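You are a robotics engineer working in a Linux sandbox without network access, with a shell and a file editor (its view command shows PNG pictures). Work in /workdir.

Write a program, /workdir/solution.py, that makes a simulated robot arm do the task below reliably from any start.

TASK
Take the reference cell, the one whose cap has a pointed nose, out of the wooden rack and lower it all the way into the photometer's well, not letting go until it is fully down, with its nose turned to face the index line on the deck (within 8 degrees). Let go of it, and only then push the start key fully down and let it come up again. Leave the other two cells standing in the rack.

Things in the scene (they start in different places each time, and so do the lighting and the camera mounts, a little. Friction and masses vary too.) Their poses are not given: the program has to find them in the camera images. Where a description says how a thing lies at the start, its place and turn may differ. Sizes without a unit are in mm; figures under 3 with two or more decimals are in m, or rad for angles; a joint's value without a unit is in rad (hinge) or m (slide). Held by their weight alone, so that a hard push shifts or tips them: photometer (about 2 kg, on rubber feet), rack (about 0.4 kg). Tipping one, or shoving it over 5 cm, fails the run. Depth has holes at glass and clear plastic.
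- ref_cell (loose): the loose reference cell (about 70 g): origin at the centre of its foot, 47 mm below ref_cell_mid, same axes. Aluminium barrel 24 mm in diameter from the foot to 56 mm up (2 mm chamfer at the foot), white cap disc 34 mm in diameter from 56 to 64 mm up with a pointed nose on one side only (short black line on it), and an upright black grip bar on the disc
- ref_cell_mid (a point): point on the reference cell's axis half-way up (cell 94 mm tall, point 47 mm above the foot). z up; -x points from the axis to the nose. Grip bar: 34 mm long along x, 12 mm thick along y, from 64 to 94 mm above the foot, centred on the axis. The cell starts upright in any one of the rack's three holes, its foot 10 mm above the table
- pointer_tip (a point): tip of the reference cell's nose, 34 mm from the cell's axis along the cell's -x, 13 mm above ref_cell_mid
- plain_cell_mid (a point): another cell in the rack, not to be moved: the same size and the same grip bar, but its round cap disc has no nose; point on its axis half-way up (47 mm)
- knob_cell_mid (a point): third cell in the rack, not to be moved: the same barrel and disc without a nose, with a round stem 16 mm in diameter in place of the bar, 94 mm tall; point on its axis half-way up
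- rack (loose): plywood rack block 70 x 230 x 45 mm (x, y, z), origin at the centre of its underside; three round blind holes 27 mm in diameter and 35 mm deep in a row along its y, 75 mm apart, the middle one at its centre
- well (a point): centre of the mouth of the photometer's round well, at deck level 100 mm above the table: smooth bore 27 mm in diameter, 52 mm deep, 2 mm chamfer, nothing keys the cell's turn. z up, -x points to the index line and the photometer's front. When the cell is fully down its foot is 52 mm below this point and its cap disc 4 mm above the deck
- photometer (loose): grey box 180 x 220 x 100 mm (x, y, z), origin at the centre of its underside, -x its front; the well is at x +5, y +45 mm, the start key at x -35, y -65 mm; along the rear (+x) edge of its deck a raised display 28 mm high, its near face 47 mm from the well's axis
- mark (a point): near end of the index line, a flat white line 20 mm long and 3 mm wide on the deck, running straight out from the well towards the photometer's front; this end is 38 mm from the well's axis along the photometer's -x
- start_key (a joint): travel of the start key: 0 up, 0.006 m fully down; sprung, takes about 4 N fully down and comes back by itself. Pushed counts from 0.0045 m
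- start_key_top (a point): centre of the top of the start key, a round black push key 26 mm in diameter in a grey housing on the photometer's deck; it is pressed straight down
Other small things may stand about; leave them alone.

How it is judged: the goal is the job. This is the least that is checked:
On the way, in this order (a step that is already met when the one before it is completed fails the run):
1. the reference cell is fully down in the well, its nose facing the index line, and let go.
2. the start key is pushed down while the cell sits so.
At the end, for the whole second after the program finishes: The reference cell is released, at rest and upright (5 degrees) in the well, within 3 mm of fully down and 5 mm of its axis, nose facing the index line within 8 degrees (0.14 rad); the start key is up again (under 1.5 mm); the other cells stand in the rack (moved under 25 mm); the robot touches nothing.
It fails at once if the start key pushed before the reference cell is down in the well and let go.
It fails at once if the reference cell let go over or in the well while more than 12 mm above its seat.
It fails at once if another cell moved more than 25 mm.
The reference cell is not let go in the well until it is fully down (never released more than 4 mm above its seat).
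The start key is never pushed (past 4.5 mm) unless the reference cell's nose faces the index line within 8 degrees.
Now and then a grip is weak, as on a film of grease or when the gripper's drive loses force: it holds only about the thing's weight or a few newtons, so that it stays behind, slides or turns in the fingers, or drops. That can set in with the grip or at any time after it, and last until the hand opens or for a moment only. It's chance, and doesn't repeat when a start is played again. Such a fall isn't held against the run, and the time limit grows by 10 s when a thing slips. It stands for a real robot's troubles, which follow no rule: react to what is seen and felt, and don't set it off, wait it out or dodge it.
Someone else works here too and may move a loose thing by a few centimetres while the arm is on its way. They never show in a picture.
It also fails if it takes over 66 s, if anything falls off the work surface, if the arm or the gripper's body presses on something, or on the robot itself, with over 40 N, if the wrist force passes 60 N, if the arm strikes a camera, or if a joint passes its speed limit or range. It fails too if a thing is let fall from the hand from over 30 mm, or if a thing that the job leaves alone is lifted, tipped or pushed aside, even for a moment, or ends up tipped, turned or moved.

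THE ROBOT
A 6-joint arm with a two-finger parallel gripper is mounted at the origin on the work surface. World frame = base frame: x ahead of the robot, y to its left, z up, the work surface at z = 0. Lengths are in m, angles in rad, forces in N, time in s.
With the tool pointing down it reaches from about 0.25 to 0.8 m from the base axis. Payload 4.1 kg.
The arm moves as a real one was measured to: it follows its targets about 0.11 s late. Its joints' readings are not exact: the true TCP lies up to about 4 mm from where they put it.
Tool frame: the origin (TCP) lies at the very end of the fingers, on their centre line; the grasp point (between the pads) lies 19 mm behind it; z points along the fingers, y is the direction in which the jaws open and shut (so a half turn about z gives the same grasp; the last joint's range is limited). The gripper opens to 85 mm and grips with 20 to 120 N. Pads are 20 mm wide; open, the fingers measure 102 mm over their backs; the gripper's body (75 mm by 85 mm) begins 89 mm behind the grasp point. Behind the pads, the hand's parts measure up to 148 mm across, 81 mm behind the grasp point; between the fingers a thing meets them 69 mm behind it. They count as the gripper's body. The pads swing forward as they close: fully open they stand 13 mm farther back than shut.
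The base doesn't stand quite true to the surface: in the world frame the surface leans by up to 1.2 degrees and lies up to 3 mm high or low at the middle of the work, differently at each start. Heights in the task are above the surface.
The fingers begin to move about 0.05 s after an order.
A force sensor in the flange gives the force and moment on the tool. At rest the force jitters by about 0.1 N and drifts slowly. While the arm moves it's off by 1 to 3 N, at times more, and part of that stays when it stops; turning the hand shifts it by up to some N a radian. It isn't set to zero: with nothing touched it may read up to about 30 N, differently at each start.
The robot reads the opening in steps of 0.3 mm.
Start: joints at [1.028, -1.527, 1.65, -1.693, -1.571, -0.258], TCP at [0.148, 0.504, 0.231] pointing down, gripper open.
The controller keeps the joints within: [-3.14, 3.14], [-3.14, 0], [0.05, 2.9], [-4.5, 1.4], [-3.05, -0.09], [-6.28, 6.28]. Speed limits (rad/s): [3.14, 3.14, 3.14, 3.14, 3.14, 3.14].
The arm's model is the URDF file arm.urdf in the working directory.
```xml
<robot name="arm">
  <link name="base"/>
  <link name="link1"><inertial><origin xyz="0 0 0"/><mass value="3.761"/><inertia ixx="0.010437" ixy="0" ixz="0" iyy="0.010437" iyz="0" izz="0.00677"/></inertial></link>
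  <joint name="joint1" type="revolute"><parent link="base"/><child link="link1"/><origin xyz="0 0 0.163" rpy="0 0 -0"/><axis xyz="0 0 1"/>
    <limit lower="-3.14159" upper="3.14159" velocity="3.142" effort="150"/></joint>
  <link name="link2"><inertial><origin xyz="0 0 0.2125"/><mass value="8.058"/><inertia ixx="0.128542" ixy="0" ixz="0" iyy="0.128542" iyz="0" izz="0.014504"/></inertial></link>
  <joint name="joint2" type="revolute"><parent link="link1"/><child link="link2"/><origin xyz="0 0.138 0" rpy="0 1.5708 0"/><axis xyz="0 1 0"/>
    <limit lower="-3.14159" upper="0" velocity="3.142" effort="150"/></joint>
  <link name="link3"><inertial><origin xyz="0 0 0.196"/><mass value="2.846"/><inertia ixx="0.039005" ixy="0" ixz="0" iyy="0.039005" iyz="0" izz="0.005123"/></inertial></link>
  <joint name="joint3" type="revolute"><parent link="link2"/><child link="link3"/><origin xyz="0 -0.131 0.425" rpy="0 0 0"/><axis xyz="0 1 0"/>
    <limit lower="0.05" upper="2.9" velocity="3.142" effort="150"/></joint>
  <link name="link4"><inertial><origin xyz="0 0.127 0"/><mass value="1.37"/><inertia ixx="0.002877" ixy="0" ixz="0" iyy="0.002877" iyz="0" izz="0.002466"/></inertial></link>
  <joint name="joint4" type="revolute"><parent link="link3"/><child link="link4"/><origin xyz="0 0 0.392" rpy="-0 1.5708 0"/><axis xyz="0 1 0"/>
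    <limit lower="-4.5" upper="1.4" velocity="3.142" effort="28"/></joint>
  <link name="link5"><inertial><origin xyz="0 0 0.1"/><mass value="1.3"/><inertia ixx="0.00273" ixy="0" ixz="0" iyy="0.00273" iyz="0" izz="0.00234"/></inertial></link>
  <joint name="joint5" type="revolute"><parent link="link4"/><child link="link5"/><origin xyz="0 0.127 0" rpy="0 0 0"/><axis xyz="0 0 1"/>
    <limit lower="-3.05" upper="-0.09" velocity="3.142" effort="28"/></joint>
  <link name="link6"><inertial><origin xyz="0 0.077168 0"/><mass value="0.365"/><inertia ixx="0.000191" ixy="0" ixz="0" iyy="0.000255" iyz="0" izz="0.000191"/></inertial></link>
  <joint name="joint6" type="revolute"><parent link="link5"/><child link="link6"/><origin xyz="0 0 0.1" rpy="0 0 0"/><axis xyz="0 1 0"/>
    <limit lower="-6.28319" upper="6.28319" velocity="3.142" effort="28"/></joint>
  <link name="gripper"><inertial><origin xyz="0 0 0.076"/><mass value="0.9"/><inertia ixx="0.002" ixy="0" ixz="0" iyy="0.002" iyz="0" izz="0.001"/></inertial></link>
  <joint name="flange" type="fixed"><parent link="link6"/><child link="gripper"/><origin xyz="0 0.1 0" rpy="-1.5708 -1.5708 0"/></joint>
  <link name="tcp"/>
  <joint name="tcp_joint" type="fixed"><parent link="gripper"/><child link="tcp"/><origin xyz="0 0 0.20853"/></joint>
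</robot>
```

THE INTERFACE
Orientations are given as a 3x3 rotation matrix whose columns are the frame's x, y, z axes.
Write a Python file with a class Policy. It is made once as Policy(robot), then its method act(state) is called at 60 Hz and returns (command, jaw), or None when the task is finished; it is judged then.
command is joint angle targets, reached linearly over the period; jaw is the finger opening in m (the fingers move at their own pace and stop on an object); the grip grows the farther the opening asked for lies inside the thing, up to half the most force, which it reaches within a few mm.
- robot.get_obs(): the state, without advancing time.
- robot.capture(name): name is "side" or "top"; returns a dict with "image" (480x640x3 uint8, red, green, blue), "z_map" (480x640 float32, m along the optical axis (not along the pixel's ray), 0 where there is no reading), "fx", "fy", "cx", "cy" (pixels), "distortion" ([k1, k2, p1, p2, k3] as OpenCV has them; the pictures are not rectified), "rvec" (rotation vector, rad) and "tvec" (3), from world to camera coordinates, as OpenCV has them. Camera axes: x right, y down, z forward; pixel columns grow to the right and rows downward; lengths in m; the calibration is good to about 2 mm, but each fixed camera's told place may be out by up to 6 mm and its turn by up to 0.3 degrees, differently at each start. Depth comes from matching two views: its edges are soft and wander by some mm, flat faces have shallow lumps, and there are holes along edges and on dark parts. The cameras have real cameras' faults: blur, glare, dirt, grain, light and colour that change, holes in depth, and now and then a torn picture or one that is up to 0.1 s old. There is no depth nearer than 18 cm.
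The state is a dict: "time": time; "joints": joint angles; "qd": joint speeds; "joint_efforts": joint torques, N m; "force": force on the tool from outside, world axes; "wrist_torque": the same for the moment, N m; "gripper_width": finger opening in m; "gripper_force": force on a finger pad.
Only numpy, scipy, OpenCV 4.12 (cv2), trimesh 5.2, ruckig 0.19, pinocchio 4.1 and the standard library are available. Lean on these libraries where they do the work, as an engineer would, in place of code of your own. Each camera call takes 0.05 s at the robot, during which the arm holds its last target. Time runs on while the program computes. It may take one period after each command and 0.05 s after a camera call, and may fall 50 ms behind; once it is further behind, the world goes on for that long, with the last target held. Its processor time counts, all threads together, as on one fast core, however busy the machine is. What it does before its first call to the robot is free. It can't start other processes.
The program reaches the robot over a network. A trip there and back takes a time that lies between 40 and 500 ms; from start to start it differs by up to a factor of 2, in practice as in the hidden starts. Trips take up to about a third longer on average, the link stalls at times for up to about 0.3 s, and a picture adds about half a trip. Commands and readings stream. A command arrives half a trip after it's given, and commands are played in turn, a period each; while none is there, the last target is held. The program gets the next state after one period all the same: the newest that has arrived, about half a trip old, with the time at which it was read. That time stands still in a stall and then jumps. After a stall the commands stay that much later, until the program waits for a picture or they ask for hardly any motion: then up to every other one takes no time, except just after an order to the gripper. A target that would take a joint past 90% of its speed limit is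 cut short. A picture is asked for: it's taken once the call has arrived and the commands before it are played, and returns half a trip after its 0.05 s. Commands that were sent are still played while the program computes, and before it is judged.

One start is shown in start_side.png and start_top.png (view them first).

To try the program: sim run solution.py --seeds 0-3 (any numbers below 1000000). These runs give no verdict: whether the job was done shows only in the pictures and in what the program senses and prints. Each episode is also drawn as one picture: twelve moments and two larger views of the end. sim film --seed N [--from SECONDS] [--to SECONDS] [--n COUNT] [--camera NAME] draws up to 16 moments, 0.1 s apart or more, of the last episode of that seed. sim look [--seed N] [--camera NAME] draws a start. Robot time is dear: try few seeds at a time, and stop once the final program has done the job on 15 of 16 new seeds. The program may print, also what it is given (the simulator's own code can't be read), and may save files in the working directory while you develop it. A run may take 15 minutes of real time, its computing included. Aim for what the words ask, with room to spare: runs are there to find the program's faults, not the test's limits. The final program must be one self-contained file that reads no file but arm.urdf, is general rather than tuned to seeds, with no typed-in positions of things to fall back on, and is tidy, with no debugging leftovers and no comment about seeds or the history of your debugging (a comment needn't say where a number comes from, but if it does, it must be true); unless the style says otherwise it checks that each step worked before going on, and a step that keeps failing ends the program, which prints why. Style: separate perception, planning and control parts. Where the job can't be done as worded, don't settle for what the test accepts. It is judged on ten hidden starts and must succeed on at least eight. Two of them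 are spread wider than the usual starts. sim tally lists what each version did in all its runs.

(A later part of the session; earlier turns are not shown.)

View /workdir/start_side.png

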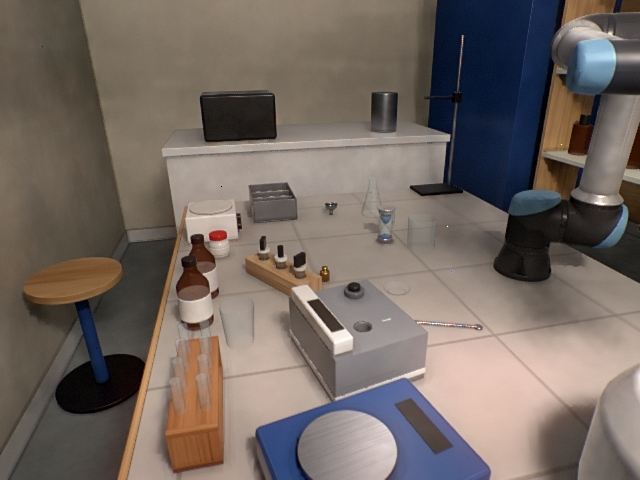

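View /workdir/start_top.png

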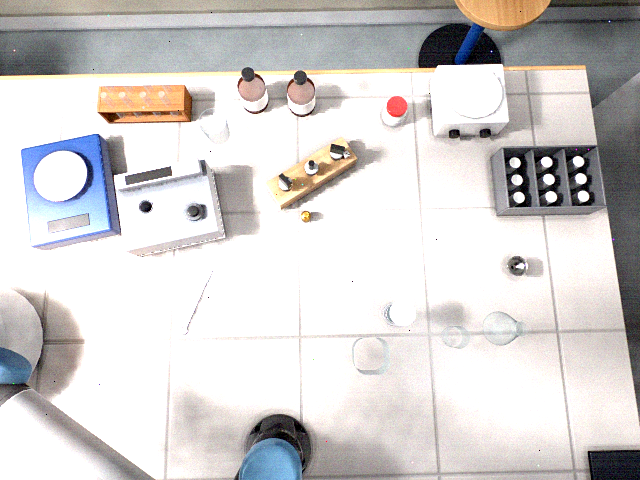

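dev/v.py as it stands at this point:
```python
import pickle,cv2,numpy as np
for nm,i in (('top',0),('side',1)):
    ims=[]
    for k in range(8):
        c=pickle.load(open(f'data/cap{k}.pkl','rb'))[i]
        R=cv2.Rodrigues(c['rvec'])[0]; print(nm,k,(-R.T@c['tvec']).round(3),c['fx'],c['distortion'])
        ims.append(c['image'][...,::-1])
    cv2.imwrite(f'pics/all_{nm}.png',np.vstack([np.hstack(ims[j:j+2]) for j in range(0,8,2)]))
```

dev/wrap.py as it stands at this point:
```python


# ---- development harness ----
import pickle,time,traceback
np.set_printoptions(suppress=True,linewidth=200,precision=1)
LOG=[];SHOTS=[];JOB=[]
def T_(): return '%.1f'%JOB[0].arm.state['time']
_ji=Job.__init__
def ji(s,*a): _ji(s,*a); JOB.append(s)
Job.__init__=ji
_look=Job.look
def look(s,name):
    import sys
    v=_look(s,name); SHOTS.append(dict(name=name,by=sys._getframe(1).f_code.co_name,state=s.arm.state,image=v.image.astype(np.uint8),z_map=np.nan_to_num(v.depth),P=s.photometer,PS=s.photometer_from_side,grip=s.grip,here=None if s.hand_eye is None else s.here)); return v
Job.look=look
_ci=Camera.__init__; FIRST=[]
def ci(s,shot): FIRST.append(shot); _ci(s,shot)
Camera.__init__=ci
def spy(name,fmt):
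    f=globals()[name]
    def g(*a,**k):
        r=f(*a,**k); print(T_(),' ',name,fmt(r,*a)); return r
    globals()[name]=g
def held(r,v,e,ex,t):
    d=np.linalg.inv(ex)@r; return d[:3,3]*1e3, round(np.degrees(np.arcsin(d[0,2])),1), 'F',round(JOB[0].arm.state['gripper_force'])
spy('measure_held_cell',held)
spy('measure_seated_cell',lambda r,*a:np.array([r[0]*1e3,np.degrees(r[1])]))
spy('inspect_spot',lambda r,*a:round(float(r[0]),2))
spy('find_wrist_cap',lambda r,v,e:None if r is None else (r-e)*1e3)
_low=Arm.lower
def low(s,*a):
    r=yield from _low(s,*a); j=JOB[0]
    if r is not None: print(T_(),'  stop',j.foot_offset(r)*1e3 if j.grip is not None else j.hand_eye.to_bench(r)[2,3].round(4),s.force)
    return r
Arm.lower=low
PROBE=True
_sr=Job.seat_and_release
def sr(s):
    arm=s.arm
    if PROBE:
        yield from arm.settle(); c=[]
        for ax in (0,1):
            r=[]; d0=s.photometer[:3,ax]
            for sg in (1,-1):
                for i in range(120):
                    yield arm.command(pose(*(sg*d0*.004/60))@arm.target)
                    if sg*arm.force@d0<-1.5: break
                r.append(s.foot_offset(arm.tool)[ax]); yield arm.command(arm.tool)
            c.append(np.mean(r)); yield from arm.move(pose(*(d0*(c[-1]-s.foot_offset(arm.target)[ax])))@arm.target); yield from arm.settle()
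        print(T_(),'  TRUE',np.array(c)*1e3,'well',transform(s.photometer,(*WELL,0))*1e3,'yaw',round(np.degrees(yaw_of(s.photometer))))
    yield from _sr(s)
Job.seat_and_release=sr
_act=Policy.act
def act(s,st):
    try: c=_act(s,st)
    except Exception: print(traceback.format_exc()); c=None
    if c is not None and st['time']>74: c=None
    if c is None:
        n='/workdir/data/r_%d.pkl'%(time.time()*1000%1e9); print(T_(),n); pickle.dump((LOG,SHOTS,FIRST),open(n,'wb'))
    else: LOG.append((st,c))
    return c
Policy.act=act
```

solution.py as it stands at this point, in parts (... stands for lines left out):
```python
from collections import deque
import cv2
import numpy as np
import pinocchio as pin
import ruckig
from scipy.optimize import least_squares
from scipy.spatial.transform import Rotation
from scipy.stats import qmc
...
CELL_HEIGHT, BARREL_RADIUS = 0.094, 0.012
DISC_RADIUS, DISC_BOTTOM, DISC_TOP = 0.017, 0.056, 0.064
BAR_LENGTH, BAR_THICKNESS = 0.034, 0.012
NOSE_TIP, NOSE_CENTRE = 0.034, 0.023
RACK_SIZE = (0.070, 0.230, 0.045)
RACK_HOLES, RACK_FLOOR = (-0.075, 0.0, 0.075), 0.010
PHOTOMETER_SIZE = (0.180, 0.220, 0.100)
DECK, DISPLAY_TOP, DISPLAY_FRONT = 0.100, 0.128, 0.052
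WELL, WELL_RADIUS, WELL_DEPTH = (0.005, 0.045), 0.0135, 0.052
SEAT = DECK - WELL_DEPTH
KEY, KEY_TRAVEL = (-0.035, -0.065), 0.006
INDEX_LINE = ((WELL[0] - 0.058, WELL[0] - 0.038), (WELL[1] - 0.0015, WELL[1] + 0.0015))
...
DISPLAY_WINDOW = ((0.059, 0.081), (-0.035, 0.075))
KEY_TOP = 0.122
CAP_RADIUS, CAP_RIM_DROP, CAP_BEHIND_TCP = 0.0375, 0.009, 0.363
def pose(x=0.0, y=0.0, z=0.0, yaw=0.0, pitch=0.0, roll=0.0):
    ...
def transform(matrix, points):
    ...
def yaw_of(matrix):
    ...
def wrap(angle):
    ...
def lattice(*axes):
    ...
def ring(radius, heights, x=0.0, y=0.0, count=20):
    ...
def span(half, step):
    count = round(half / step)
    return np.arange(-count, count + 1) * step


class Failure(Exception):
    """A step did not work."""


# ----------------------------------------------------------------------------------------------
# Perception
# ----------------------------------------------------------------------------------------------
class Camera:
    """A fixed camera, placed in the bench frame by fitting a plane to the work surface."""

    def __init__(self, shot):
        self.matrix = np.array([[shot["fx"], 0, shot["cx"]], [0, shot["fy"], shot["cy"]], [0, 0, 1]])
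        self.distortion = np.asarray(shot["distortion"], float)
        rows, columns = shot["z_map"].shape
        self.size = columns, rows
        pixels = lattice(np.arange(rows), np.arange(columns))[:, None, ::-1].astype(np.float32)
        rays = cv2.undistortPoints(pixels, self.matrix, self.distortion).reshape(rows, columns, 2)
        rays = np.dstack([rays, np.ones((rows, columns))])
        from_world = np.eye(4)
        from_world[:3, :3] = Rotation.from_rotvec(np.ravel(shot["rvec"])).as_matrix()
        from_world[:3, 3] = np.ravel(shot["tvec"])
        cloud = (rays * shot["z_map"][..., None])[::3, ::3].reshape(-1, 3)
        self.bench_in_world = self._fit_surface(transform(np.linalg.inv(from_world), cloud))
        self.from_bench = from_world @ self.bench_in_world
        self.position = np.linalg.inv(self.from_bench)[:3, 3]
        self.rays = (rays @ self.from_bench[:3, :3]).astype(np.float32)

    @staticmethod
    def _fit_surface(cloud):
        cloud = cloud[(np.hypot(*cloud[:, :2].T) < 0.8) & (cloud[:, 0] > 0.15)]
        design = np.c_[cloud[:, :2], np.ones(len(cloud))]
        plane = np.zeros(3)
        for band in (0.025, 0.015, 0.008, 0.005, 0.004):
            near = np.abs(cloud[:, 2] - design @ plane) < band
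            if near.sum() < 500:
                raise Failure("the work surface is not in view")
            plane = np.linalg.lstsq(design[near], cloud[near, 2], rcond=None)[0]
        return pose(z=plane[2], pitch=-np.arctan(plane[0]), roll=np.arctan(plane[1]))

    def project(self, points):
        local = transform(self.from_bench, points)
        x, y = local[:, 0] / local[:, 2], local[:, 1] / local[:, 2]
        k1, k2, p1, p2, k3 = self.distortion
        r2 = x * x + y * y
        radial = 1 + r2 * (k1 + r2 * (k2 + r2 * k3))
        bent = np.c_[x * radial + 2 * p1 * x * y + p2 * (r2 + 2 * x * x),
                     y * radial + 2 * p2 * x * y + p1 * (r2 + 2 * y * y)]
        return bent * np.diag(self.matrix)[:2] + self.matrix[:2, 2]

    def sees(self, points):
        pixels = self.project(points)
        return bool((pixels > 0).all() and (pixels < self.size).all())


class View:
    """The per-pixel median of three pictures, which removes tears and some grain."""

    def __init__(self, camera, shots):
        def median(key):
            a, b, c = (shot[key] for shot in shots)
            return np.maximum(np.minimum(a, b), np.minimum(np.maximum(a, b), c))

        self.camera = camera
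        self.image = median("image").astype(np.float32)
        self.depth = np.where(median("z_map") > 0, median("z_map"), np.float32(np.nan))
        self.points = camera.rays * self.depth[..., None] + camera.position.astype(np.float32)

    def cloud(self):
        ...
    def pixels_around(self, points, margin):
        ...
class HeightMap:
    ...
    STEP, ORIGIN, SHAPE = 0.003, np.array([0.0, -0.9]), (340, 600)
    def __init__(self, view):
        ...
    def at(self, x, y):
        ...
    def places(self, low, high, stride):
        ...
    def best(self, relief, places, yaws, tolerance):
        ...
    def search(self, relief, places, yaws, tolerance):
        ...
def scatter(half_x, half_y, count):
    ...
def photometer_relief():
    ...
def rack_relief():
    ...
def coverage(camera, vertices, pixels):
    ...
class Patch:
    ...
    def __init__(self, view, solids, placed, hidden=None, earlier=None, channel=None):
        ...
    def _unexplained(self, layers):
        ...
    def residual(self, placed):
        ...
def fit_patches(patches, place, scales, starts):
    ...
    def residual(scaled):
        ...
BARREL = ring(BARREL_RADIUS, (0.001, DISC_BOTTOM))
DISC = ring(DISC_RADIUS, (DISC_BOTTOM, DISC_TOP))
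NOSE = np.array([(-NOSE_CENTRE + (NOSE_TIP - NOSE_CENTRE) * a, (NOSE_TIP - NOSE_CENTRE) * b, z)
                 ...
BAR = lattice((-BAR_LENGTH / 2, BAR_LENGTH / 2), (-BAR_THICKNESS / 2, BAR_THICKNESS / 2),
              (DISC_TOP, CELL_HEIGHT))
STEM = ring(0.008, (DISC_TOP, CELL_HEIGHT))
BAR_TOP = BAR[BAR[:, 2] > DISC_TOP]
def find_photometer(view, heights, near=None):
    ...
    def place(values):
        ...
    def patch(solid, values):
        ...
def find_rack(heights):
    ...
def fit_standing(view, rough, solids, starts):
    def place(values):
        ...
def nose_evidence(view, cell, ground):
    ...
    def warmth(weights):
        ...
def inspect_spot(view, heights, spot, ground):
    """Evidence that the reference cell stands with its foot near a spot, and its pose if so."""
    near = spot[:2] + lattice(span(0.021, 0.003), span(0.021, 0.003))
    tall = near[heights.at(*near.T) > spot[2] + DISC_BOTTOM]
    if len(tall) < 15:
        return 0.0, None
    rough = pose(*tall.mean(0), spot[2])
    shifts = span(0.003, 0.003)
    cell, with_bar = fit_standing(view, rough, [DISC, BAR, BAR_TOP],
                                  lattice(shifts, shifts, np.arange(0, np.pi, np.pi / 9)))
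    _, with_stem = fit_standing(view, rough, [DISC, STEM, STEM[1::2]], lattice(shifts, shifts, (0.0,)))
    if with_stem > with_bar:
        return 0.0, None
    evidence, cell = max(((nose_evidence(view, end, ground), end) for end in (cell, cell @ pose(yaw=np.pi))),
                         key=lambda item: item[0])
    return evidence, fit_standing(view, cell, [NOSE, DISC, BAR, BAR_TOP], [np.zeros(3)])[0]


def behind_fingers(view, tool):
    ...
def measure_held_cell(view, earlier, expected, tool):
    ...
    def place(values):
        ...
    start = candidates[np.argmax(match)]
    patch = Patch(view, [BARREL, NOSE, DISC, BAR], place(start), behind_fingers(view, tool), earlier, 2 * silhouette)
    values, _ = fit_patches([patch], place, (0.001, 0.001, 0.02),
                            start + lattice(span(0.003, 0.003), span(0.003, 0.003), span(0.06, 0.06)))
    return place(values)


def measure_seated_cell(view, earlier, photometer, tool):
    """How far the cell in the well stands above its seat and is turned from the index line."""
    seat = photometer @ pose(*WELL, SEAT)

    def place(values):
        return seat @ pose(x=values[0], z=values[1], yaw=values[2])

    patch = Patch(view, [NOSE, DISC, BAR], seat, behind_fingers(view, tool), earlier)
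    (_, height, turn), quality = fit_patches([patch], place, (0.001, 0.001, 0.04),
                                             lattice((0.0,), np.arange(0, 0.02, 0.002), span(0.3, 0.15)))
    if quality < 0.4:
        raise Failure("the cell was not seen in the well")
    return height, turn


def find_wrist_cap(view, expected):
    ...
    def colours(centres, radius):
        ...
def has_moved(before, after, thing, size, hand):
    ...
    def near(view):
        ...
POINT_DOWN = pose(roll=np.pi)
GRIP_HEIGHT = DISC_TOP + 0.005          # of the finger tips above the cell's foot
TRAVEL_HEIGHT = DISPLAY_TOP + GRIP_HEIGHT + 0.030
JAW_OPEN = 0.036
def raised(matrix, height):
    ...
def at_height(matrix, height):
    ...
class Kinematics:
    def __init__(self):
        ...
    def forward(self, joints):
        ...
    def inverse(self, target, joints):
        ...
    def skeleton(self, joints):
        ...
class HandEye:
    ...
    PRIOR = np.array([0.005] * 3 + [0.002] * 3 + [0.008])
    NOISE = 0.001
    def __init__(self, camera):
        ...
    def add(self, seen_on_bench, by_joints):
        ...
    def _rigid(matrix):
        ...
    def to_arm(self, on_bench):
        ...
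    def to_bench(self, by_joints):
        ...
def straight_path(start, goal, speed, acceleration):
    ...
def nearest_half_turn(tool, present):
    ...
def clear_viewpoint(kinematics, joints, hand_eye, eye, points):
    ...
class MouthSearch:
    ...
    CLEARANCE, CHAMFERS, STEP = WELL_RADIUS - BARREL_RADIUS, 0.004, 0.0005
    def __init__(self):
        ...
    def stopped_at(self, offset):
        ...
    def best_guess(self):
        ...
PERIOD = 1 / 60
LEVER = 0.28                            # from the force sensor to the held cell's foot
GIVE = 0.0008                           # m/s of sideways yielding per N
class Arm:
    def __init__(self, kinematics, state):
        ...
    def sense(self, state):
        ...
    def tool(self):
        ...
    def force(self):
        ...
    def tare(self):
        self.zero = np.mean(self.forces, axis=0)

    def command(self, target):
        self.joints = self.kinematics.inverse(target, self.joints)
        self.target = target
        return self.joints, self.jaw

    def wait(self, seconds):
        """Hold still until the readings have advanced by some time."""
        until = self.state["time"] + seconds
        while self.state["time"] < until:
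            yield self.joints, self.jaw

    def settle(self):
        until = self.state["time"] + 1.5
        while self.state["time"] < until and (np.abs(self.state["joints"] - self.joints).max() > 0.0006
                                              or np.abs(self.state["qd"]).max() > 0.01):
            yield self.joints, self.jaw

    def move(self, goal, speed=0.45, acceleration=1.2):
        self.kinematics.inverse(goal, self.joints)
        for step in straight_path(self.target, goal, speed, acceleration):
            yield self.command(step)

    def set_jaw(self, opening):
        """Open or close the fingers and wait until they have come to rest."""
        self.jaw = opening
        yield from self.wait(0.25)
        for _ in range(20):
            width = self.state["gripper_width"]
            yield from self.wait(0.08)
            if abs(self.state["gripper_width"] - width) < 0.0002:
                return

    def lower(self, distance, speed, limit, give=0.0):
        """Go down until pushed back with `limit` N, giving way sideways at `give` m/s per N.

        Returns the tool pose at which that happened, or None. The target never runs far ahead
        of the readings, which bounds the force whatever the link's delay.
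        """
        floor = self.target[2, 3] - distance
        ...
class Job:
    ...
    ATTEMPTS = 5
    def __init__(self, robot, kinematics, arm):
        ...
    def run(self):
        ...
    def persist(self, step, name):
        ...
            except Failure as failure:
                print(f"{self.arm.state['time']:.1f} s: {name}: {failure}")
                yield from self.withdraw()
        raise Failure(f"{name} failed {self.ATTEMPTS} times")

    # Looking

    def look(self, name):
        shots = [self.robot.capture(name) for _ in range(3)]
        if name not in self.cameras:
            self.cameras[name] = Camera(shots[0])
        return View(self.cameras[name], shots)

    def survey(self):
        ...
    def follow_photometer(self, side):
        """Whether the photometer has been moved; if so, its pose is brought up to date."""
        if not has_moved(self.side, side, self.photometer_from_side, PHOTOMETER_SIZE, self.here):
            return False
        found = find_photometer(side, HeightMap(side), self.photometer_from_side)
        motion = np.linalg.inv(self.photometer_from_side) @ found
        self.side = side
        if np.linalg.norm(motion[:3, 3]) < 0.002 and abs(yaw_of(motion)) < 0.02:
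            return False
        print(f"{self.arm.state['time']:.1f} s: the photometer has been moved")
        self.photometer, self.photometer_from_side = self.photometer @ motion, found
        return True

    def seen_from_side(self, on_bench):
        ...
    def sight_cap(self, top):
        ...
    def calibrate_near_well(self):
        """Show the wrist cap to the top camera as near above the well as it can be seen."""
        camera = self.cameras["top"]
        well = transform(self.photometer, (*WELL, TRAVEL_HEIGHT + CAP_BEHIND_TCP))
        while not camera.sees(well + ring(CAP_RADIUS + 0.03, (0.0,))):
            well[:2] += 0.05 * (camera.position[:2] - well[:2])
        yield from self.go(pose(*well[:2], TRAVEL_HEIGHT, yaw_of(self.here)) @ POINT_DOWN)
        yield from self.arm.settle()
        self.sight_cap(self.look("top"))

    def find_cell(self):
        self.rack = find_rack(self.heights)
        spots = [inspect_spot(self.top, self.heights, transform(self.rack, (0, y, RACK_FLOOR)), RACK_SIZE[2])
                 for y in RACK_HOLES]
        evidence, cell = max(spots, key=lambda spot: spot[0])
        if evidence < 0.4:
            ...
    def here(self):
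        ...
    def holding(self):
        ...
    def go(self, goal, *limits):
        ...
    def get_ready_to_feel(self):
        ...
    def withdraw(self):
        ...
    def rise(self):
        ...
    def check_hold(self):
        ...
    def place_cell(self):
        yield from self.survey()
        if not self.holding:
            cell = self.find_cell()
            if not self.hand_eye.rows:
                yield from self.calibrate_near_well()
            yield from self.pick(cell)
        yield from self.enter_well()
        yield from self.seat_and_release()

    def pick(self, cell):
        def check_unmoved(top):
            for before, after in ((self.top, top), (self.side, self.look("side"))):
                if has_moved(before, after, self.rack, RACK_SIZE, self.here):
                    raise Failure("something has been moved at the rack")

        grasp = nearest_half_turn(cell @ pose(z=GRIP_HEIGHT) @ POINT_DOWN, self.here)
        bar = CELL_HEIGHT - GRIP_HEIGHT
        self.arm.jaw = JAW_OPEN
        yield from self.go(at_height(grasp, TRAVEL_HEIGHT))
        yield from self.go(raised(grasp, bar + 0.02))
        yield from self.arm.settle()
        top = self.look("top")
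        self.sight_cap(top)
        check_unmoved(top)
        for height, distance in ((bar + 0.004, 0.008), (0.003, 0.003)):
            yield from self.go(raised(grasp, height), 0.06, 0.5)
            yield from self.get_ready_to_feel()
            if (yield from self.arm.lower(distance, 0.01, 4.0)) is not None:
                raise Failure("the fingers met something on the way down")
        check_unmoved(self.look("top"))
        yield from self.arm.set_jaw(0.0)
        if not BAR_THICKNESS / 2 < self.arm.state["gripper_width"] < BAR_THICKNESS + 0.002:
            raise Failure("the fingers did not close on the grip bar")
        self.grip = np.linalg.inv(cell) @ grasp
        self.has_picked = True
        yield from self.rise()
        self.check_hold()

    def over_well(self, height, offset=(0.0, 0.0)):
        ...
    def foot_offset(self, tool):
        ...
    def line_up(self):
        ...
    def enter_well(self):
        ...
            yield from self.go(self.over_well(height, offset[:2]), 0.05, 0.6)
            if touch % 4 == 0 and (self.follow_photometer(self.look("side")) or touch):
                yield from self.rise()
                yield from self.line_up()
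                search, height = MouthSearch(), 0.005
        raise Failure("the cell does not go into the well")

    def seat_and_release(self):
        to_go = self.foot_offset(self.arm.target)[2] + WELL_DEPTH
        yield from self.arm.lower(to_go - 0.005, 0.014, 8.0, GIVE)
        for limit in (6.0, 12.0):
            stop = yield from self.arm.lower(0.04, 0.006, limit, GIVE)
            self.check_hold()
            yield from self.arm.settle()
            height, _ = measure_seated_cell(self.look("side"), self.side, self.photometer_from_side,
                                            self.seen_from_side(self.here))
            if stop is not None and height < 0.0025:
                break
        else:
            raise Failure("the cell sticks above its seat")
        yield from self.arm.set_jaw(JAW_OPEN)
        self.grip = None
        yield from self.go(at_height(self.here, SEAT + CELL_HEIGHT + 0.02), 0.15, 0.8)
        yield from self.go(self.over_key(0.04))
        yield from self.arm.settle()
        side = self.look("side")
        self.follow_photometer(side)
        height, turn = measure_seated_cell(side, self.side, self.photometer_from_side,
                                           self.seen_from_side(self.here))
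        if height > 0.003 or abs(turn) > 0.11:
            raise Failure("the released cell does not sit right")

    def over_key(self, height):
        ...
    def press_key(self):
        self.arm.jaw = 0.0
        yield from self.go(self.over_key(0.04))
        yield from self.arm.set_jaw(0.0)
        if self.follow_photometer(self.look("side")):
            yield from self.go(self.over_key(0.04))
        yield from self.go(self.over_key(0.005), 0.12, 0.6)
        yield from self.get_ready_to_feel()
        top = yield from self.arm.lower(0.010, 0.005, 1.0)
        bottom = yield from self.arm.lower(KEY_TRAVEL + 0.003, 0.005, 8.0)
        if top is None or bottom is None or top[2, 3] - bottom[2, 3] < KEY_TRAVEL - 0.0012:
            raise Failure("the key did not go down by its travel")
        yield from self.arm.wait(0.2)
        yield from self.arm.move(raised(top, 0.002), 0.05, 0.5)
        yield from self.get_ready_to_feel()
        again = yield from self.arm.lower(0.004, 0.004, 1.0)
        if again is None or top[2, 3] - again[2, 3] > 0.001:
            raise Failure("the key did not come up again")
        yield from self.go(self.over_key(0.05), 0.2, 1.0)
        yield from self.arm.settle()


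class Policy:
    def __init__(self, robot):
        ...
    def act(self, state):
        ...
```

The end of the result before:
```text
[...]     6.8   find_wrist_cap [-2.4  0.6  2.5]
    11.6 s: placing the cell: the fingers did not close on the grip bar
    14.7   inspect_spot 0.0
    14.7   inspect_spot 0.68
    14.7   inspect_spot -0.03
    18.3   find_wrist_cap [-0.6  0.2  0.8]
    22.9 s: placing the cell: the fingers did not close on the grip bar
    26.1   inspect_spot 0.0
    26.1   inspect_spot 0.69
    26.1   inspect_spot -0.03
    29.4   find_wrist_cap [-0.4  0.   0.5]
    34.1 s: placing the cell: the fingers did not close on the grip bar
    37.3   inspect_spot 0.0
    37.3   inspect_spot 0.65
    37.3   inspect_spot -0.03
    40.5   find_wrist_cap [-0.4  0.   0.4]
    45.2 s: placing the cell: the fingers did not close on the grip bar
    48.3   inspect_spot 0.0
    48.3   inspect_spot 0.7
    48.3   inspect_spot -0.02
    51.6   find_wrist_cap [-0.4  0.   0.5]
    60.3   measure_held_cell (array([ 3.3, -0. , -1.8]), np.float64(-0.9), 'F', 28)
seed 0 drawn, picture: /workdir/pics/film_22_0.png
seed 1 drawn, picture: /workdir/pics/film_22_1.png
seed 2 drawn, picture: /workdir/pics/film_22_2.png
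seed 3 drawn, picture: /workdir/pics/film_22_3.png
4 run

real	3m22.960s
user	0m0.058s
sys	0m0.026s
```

```bash
cd /workdir; ls -la data/r_*; rm data/r_217706586.pkl data/r_217714189.pkl; cat > dev/u.py <<'E'
import sys,pickle,glob,time,gzip; sys.path.insert(0,'.')
import solution
from solution import *
np.set_printoptions(suppress=True,linewidth=200,precision=2)
def draw(view,T,solids,c,half,s):
    u,v=view.camera.project(transform(T,[c]))[0].round().astype(int)
    im=cv2.resize(cv2.getRectSubPix(view.image.astype(np.uint8),(2*half,2*half),(u-.5,v-.5))[...,::-1],None,fx=s,fy=s,interpolation=cv2.INTER_CUBIC)
    for so in solids:
        p=(view.camera.project(transform(T,so))-(u-half,v-half)+.5)*s-.5
        cv2.polylines(im,[cv2.convexHull(p.round().astype(np.int32))],True,(0,0,255),1)
    return im
def load(f):
    log,shots,first=pickle.load((gzip.open if f.endswith('gz') else open)(f,'rb')); cams=dict(top=Camera(first[0]),side=Camera(first[1]))
    for s in shots:
        if s['z_map'].dtype==np.uint16: s['z_map']=s['z_map'].astype(np.float32)/1e4
        s['view']=View(cams[s['name']],[s]*3)
    return log,shots
def sheet(name,ims,n):
    while len(ims)%n: ims.append(ims[0]*0)
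    cv2.imwrite(f'pics/{name}.png',np.vstack([np.hstack(ims[i:i+n]) for i in range(0,len(ims),n)]))
E
cat > dev/t8.py <<'E'
from u import *
log,shots=load('data/r_217687977.pkl'); A=[]
for s in shots:
    print(s['name'],s['by'],s['state']['time'])
    if s['by'] in('seat_and_release',):
        A.append(draw(s['view'],s['PS']@pose(*WELL,SEAT),[NOSE,DISC,BAR],(0,0,.07),25,9))
    if s['by'] in('line_up',):
        A.append(draw(s['view'],s['PS']@np.linalg.inv(s['P'])@s['here']@np.linalg.inv(s['grip']),[BARREL,NOSE,DISC,BAR],(0,0,.05),45,5))
sheet('z',A,4)
for k in range(8):
  cs=pickle.load(open(f'data/cap{k}.pkl','rb')); cam=Camera(cs[0])
  for c in cs[::2]:
    v=View(cam,[c]*3); H=HeightMap(v); R=find_rack(H); o=[]
    for y in RACK_HOLES:
        spot=transform(R,(0,y,.01))
        near = spot[:2] + lattice(span(0.021, 0.003), span(0.021, 0.003)); tall = near[H.at(*near.T) > spot[2] + DISC_BOTTOM]
        rough=pose(*tall.mean(0),.01); sh=span(.003,.003)
        a=fit_standing(v,rough,[DISC,BAR,BAR_TOP],lattice(sh,sh,np.arange(0,np.pi,np.pi/9))); b=fit_standing(v,rough,[DISC,STEM,STEM[1::2]],lattice(sh,sh,(0.,)))
        o.append(np.r_[a[1],b[1],np.linalg.norm(a[0][:2,3]-spot[:2])*1e3,np.linalg.norm(b[0][:2,3]-spot[:2])*1e3,np.linalg.norm(rough[:2,3]-spot[:2])*1e3])
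    print(k,*o)
E
PYTHONPATH=dev python dev/t8.py
```

View /workdir/pics/z.png

```text
-rw-r--r-- 1 agent agent 57044359 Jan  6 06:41 data/r_217687977.pkl
-rw-r--r-- 1 agent agent 67108864 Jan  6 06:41 data/r_217706586.pkl
-rw-r--r-- 1 agent agent 67108864 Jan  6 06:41 data/r_217714189.pkl
Traceback (most recent call last):
  File "/workdir/dev/t8.py", line 1, in <module>
    from u import *
  File "/workdir/dev/u.py", line 2, in <module>
    import solution
  File "/workdir/solution.py", line 3, in <module>
    import cv2
ModuleNotFoundError: No module named 'cv2'
```

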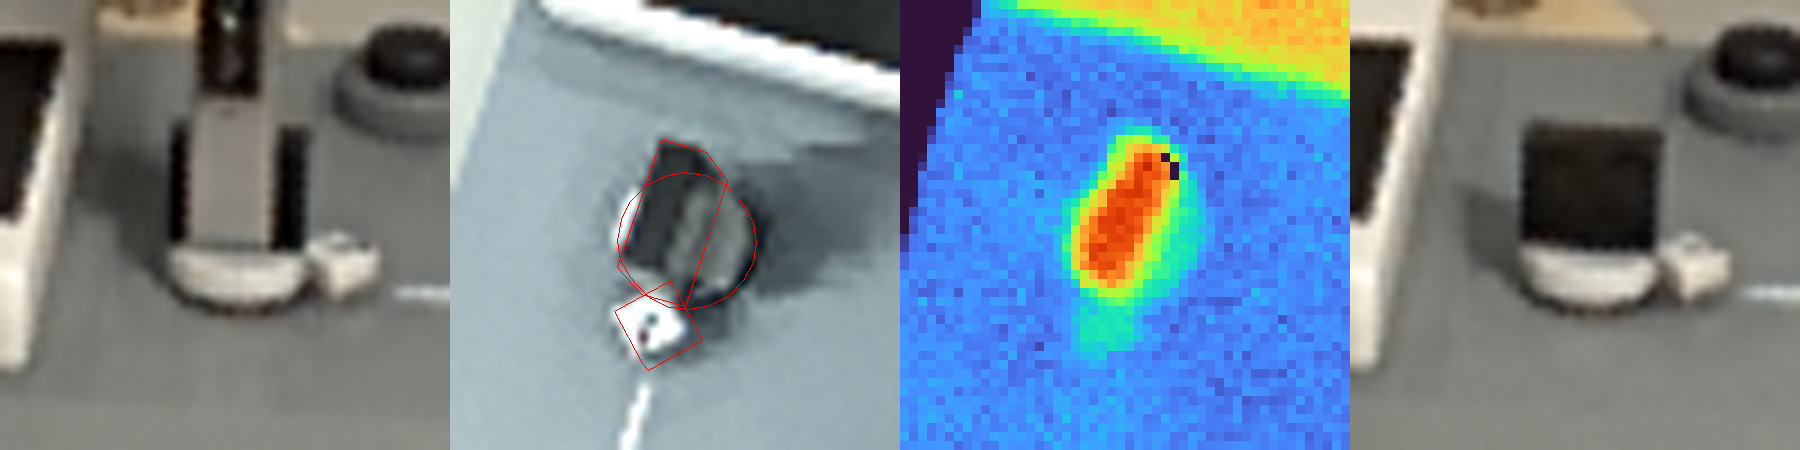

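```bash
cd /workdir; python dev/t8.py
```

View /workdir/pics/z.png

```text
top survey 0.0
side survey 0.0
top calibrate_near_well 3.8417
top pick 6.6167
side check_unmoved 6.6167
top pick 10.5167
side check_unmoved 10.5167
top survey 14.6333
side survey 14.6333
top pick 18.25
side check_unmoved 18.25
top pick 22.1917
side check_unmoved 22.1917
side line_up 26.8917
side enter_well 30.0833
side line_up 31.9833
side seat_and_release 44.7083
side seat_and_release 46.875
top survey 49.9
side survey 49.9
top survey 51.375
side survey 51.375
top survey 52.7417
side survey 52.7417
0 [0.45 0.69 9.72 1.32 0.6 ] [0.72 0.52 2.11 5.93 2.11] [0.7  0.34 0.46 4.13 3.16]
0 [0.44 0.71 9.94 2.7  1.64] [0.71 0.51 2.22 6.27 0.65] [0.63 0.37 1.32 4.35 3.21]
0 [0.45 0.66 9.69 1.38 1.32] [0.72 0.5  2.23 6.15 0.18] [0.73 0.3  0.51 3.46 4.38]
1 [0.39 0.6  1.62 0.83 2.07] [0.61 0.22 0.89 6.9  6.45] [0.69 0.36 0.52 7.88 3.81]
1 [0.42 0.6  0.07 1.18 2.44] [0.62 0.27 0.61 5.7  1.46] [0.69 0.35 1.61 3.01 1.45]
1 [0.42 0.59 4.56 3.95 1.49] [0.59 0.24 3.36 3.46 0.98] [0.68 0.35 2.6  4.82 1.99]
2 [0.34 0.57 1.9  1.27 3.36] [0.69 0.28 1.1  4.36 1.7 ] [0.78 0.28 1.07 3.05 3.64]
2 [0.33 0.53 2.88 2.1  2.17] [0.63 0.23 1.75 5.82 1.81] [0.76 0.27 1.52 6.9  3.02]
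2 [0.36 0.57 1.14 0.94 1.9 ] [0.63 0.23 1.14 5.5  1.49] [0.77 0.32 2.63 7.08 4.81]
3 [0.64 0.34 1.31 6.41 0.98] [0.38 0.49 2.37 0.59 0.57] [0.77 0.35 1.09 7.66 2.22]
3 [0.64 0.34 2.94 8.73 0.45] [0.38 0.49 2.79 2.14 0.68] [0.76 0.35 2.78 6.75 1.18]
3 [0.64 0.33 2.96 8.71 1.6 ] [0.38 0.48 2.95 2.15 1.27] [0.77 0.36 2.77 6.69 1.93]
4 [0.68 0.35 3.09 4.4  4.29] [0.7  0.4  3.38 6.49 2.88] [0.28 0.57 5.37 3.65 4.4 ]
4 [0.69 0.38 2.3  8.61 3.3 ] [0.69 0.39 2.88 5.5  2.48] [0.28 0.58 3.39 2.58 2.61]
4 [0.66 0.36 2.31 7.85 2.82] [0.68 0.38 2.91 5.56 1.37] [0.28 0.56 3.44 2.62 0.94]
5 [0.67 0.43 0.91 7.52 0.69] [ 0.46  0.65 11.19  1.26  2.64] [0.76 0.47 2.36 5.38 3.76]
5 [0.64 0.38 0.93 7.49 3.12] [ 0.45  0.65 11.15  1.24  2.75] [0.75 0.48 2.37 5.52 2.27]
5 [0.65 0.39 1.69 8.2  1.43] [ 0.45  0.65 11.19  1.26  3.84] [0.75 0.48 2.57 4.41 3.99]
6 [0.4  0.7  2.48 0.98 2.48] [0.71 0.29 0.9  6.55 2.55] [0.74 0.33 1.16 7.28 4.62]
6 [0.39 0.65 5.51 4.45 5.25] [ 0.69  0.28  4.79 10.47  6.45] [0.71 0.32 4.96 5.44 3.44]
6 [0.39 0.68 2.5  0.99 0.7 ] [0.7  0.28 0.8  7.14 4.43] [0.76 0.34 1.17 7.96 3.28]
7 [0.75 0.4  1.51 1.95 1.91] [0.82 0.47 1.38 0.96 4.72] [0.36 0.69 3.97 1.   2.59]
7 [0.75 0.39 0.95 0.86 3.98] [0.82 0.47 0.9  1.38 1.79] [0.36 0.71 1.92 1.42 1.91]
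7 [0.76 0.4  2.87 0.5  4.03] [0.83 0.47 2.35 2.74 3.77] [0.37 0.71 3.4  2.62 1.  ]
```

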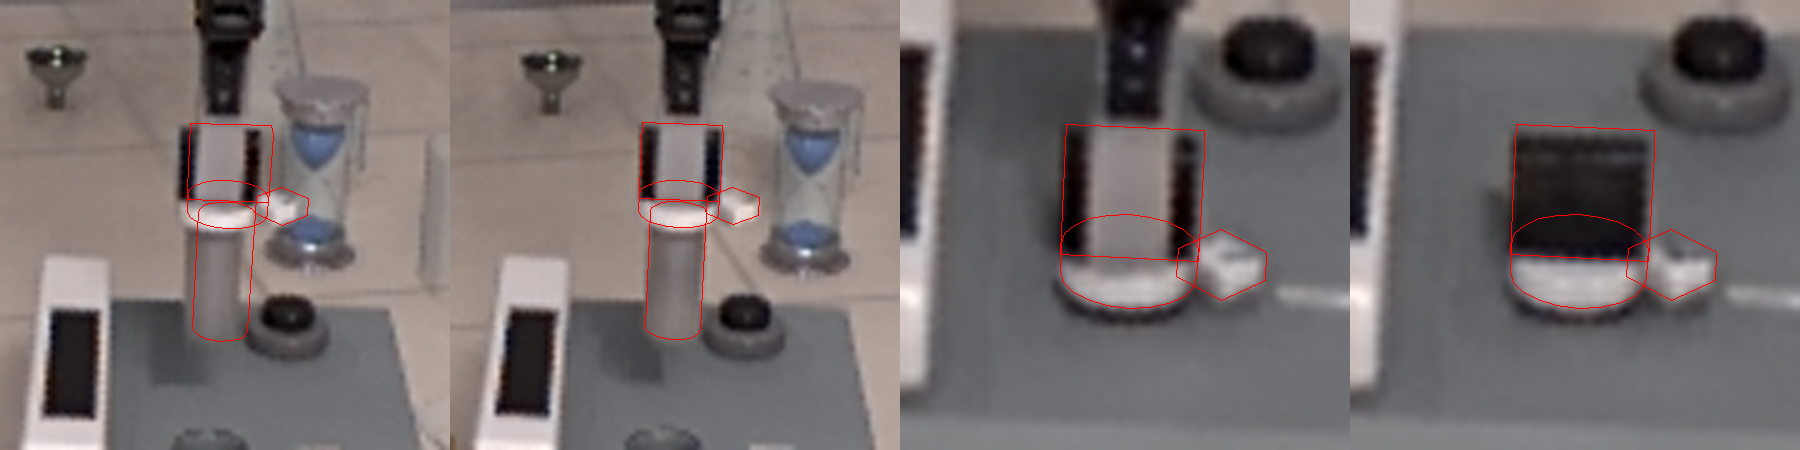

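```bash
cd /workdir; cat > dev/ed.py <<'E'
s=open('/workdir/solution.py').read()
def between(a,b,new):
    global s
    i=s.index(a); j=s.index(b,i) if b else len(s); s=s[:i]+new+s[j:]
def rep(a,b):
    global s
    assert a in s,a
    s=s.replace(a,b)
def save(): open('/workdir/solution.py','w').write(s); open('/workdir/dev/test.py','w').write(s+open('/workdir/dev/wrap.py').read())
E
python - <<'E'
w=open('dev/wrap.py').read()
w=w.replace("def look(s,name):","def look(s,name,*a):").replace("v=_look(s,name)","v=_look(s,name,*a)").replace("z_map=np.nan_to_num(v.depth)","z_map=(np.nan_to_num(v.depth).clip(0,6)*1e4).astype(np.uint16)").replace("(LOG,SHOTS,FIRST)","(LOG,SHOTS[:30],FIRST)").replace("st['time']>74","st['time']>(74 if len(sys.argv)>9 else 64.5)").replace("import pickle,","import sys,pickle,")
open('dev/wrap.py','w').write(w)
exec(open('dev/ed.py').read())
between("    def wait(","    def settle",'''    def wait(self, seconds):
        """Hold still for some time, and until the readings have caught up with a stalled link."""
        for _ in range(3):
            yield self.joints, self.jaw
        until = self.state["time"] + seconds - 3 * PERIOD
        ticks = round(seconds / PERIOD) - 3
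        while ticks > 0 or self.state["time"] < until:
            ticks -= 1
            yield self.joints, self.jaw

''')
between("    def set_jaw","    def lower",'''    def set_jaw(self, opening):
        """Open or close the fingers and wait until they have arrived or bear on something."""
        self.jaw = opening
        for _ in range(30):
            width = self.state["gripper_width"]
            yield from self.wait(0.07)
            bearing = opening < width and self.state["gripper_force"] > 0.5
            still = abs(self.state["gripper_width"] - width) < 0.0002
            if still and (bearing or abs(width - opening) < 0.002):
                return

''')
rep('''    _, with_stem = fit_standing(view, rough, [DISC, STEM, STEM[1::2]], lattice(shifts, shifts, (0.0,)))
    if with_stem > with_bar:''','''    _, with_stem = fit_standing(view, rough, [DISC, STEM, STEM[1::2]],
                                lattice(span(0.006, 0.002), span(0.006, 0.002), (0.0,)))
    if with_bar < with_stem + 0.07 or np.linalg.norm(cell[:3, 3] - rough[:3, 3]) > 0.008:''')
rep("def measure_seated_cell(view, earlier, photometer, tool)","def measure_seated_cell(view, photometer, tool)")
rep("behind_fingers(view, tool), earlier)\n    (_, height","behind_fingers(view, tool))\n    (_, height")
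rep('''self.look("side"), self.side, self.photometer_from_side,
                                            self''','''self.look("side"), self.photometer_from_side,
                                            self''')
rep('''(side, self.side, self.photometer_from_side,
                                           self''','''(side, self.photometer_from_side, self''')
between("        if not has_moved(self.side, side, self.photometer_from_side","        found =","")
rep('''        self.side = side
        if np.linalg.norm(motion[:3, 3]) < 0.002 and abs(yaw_of(motion)) < 0.02:''','''        if np.linalg.norm(motion[:3, 3]) < 0.003 and abs(yaw_of(motion)) < 0.03:''')
between('    """The per-pixel median','        self.camera = camera','''    """The per-pixel median of three pictures, which removes tears and some grain, or one picture."""

    def __init__(self, camera, shots):
        def median(key):
            a, b, c = (shot[key] for shot in (shots * 3)[:3])
            return np.maximum(np.minimum(a, b), np.minimum(np.maximum(a, b), c))

''')
rep("def look(self, name):\n        shots = [self.robot.capture(name) for _ in range(3)]","def look(self, name, pictures=3):\n        shots = [self.robot.capture(name) for _ in range(pictures)]")
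between("        def check_unmoved(top)","        grasp =",'''        def check_unmoved():
            for name, before in (("top", self.top), ("side", self.side)):
                if all(has_moved(before, self.look(name, 1), self.rack, RACK_SIZE, self.here) for _ in range(2)):
                    raise Failure("something has been moved at the rack")

''')
between('''        top = self.look("top")
        self.sight_cap(top)''',"        yield from self.arm.set_jaw(0.0)",'''        self.sight_cap(self.look("top"))
        check_unmoved()
        yield from self.go(raised(grasp, bar + 0.004), 0.1, 0.8)
        yield from self.get_ready_to_feel()
        if (yield from self.arm.lower(bar + 0.004, 0.014, 4.0)) is not None:
            raise Failure("the fingers met something on the way down")
        check_unmoved()
''')
save()
E
time sim run dev/test.py --seeds 4-7
```

```text
seed 4: ran (42.22 s, 2.11 s of it while the program computed)
  peaks (forces smoothed over 0.04 s; joint_speed as a share of its limit): {'wrist_N': 14.91, 'joint_speed': 0.33}
  printed:
    0.0   inspect_spot 0.19
    0.0   inspect_spot 0.65
    0.0   inspect_spot 0.0
    4.2   find_wrist_cap [-1.  -2.  -4.5]
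    6.9   find_wrist_cap [-2.6  0.  -0.5]
    14.2   measure_held_cell (array([ 1.4, -0. , -3.4]), np.float64(1.1), 'F', 61)
    17.0   stop [0.2 0.1 0.7] [-1.3 -0.5  7.3]
    18.7   stop [-3.2 -1.   0.8] [-1.2 -0.6  7.7]
    20.0   stop [-1.8  4.   1. ] [-1.4 -0.6  7.1]
    27.5   TRUE [ 0.9 -3.8] well [593.9 177.2   0. ] yaw -15
    30.9   stop [  1.4  -3.5 -50.8] [-1.6  0.   7. ]
    31.1   measure_seated_cell [-0.3  1.4]
    33.5   measure_seated_cell [-0.9  1.3]
    36.6   stop 0.1244 [-0.5 -0.   1.1]
    38.3   stop 0.1184 [-4.8 -0.1  8.9]
    40.0   stop 0.1245 [-0.5 -0.   1.3]
    40.9 /workdir/data/r_217950613.pkl
seed 5: ran (38.36 s, 1.43 s of it while the program computed)
  peaks (forces smoothed over 0.04 s; joint_speed as a share of its limit): {'wrist_N': 13.26, 'joint_speed': 0.53}
  printed:
    0.0   inspect_spot 0.78
    0.0   inspect_spot 0.02
    0.0   inspect_spot 0.0
    3.8   find_wrist_cap [ 1.2 -2.8 -0.4]
    6.9   find_wrist_cap [-3.8  2.8  1. ]
    15.1   measure_held_cell (array([ 2.7,  0. , -2.8]), np.float64(0.3), 'F', 61)
    23.5   TRUE [ 0.9 -2.2] well [649.7 238.5   0. ] yaw -9
    27.0   stop [  1.1  -2.8 -50.9] [-1.7 -0.1  7.1]
    27.1   measure_seated_cell [ 0.7 -5.3]
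    29.6   measure_seated_cell [ 0.3 -1.3]
    33.0   stop 0.1233 [-0.5 -0.   1.3]
    34.6   stop 0.1173 [-4.5  0.3  9.3]
    36.2   stop 0.1235 [-0.4 -0.   1.3]
    37.0 /workdir/data/r_217939216.pkl
seed 6: ran (44.13 s, 2.23 s of it while the program computed)
  peaks (forces smoothed over 0.04 s; joint_speed as a share of its limit): {'wrist_N': 15.84, 'joint_speed': 0.59}
  printed:
    0.0   inspect_spot 0.0
    0.0   inspect_spot 0.8
    0.0   inspect_spot 0.2
    4.5   find_wrist_cap [-2.4 -0.8  1.2]
    7.2   find_wrist_cap [-0.8 -0.6  1.2]
    15.0   measure_held_cell (array([ 0.6,  0. , -2.9]), np.float64(0.0), 'F', 61)
    17.7   stop [0.3 0.  0.5] [-1.6 -0.8  7. ]
    19.5   stop [-3.3 -0.5  1. ] [-1.7 -0.4  8. ]
    21.0   stop [-0.8  4.   1.1] [-2.  -0.5  8.2]
    28.2   TRUE [-0.  -3.5] well [523.8 199.1   0. ] yaw -4
    31.7   stop [  0.6  -3.4 -50.6] [-1.8 -0.   7.6]
    32.0   measure_seated_cell [ 2.6 28.1]
    32.7   stop [  1.1  -3.3 -50.7] [-3.2 -0.3 14.3]
    32.9   measure_seated_cell [ 2.2 24.4]
    35.4   measure_seated_cell [ 0.7 -1.9]
    38.9   stop 0.1242 [-0.5  0.   1.2]
    40.3   stop 0.1181 [-5.3  0.2  9.8]
    42.0   stop 0.1242 [-0.5 -0.   1.5]
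    42.8 /workdir/data/r_217960460.pkl
seed 7: ran (42.03 s, 1.86 s of it while the program computed)
  peaks (forces smoothed over 0.04 s; joint_speed as a share of its limit): {'wrist_N': 13.97, 'joint_speed': 0.72}
  printed:
    0.0   inspect_spot 0.66
    0.0   inspect_spot 0.0
    0.0   inspect_spot 0.01
    3.9   find_wrist_cap [-3.8 -2.6  0.9]
    6.6   find_wrist_cap [-0.4 -0.4  0.5]
    14.5   measure_held_cell (array([-0. ,  0. , -1.8]), np.float64(0.2), 'F', 61)
    17.2   stop [ 0.2 -0.1  0.1] [-1.  -0.4  7.1]
    19.0   stop [-2.8  1.5  0.5] [-0.9 -0.6  7.1]
    20.4   stop [-2.3 -3.5 -0. ] [-0.2 -0.3  6.4]
    27.3   TRUE [ 1.1 -3.6] well [575.6 192.2   0. ] yaw -10
    31.1   stop [  0.7  -4.3 -51.4] [-1.6 -0.1  7.4]
    31.2   measure_seated_cell [-0.3  8.1]
    33.7   measure_seated_cell [ 0.1 -1.2]
    36.8   stop 0.1245 [-0.5  0.   1.2]
    38.2   stop 0.1183 [-4.3  0.7 10.1]
    39.9   stop 0.1246 [-0.5 -0.   1.6]
    40.7 /workdir/data/r_217952118.pkl
seed 4 drawn, picture: /workdir/pics/film_26_4.png
seed 5 drawn, picture: /workdir/pics/film_26_5.png
seed 6 drawn, picture: /workdir/pics/film_26_6.png
seed 7 drawn, picture: /workdir/pics/film_26_7.png
4 run

real	2m24.103s
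user	0m0.047s
sys	0m0.012s
```

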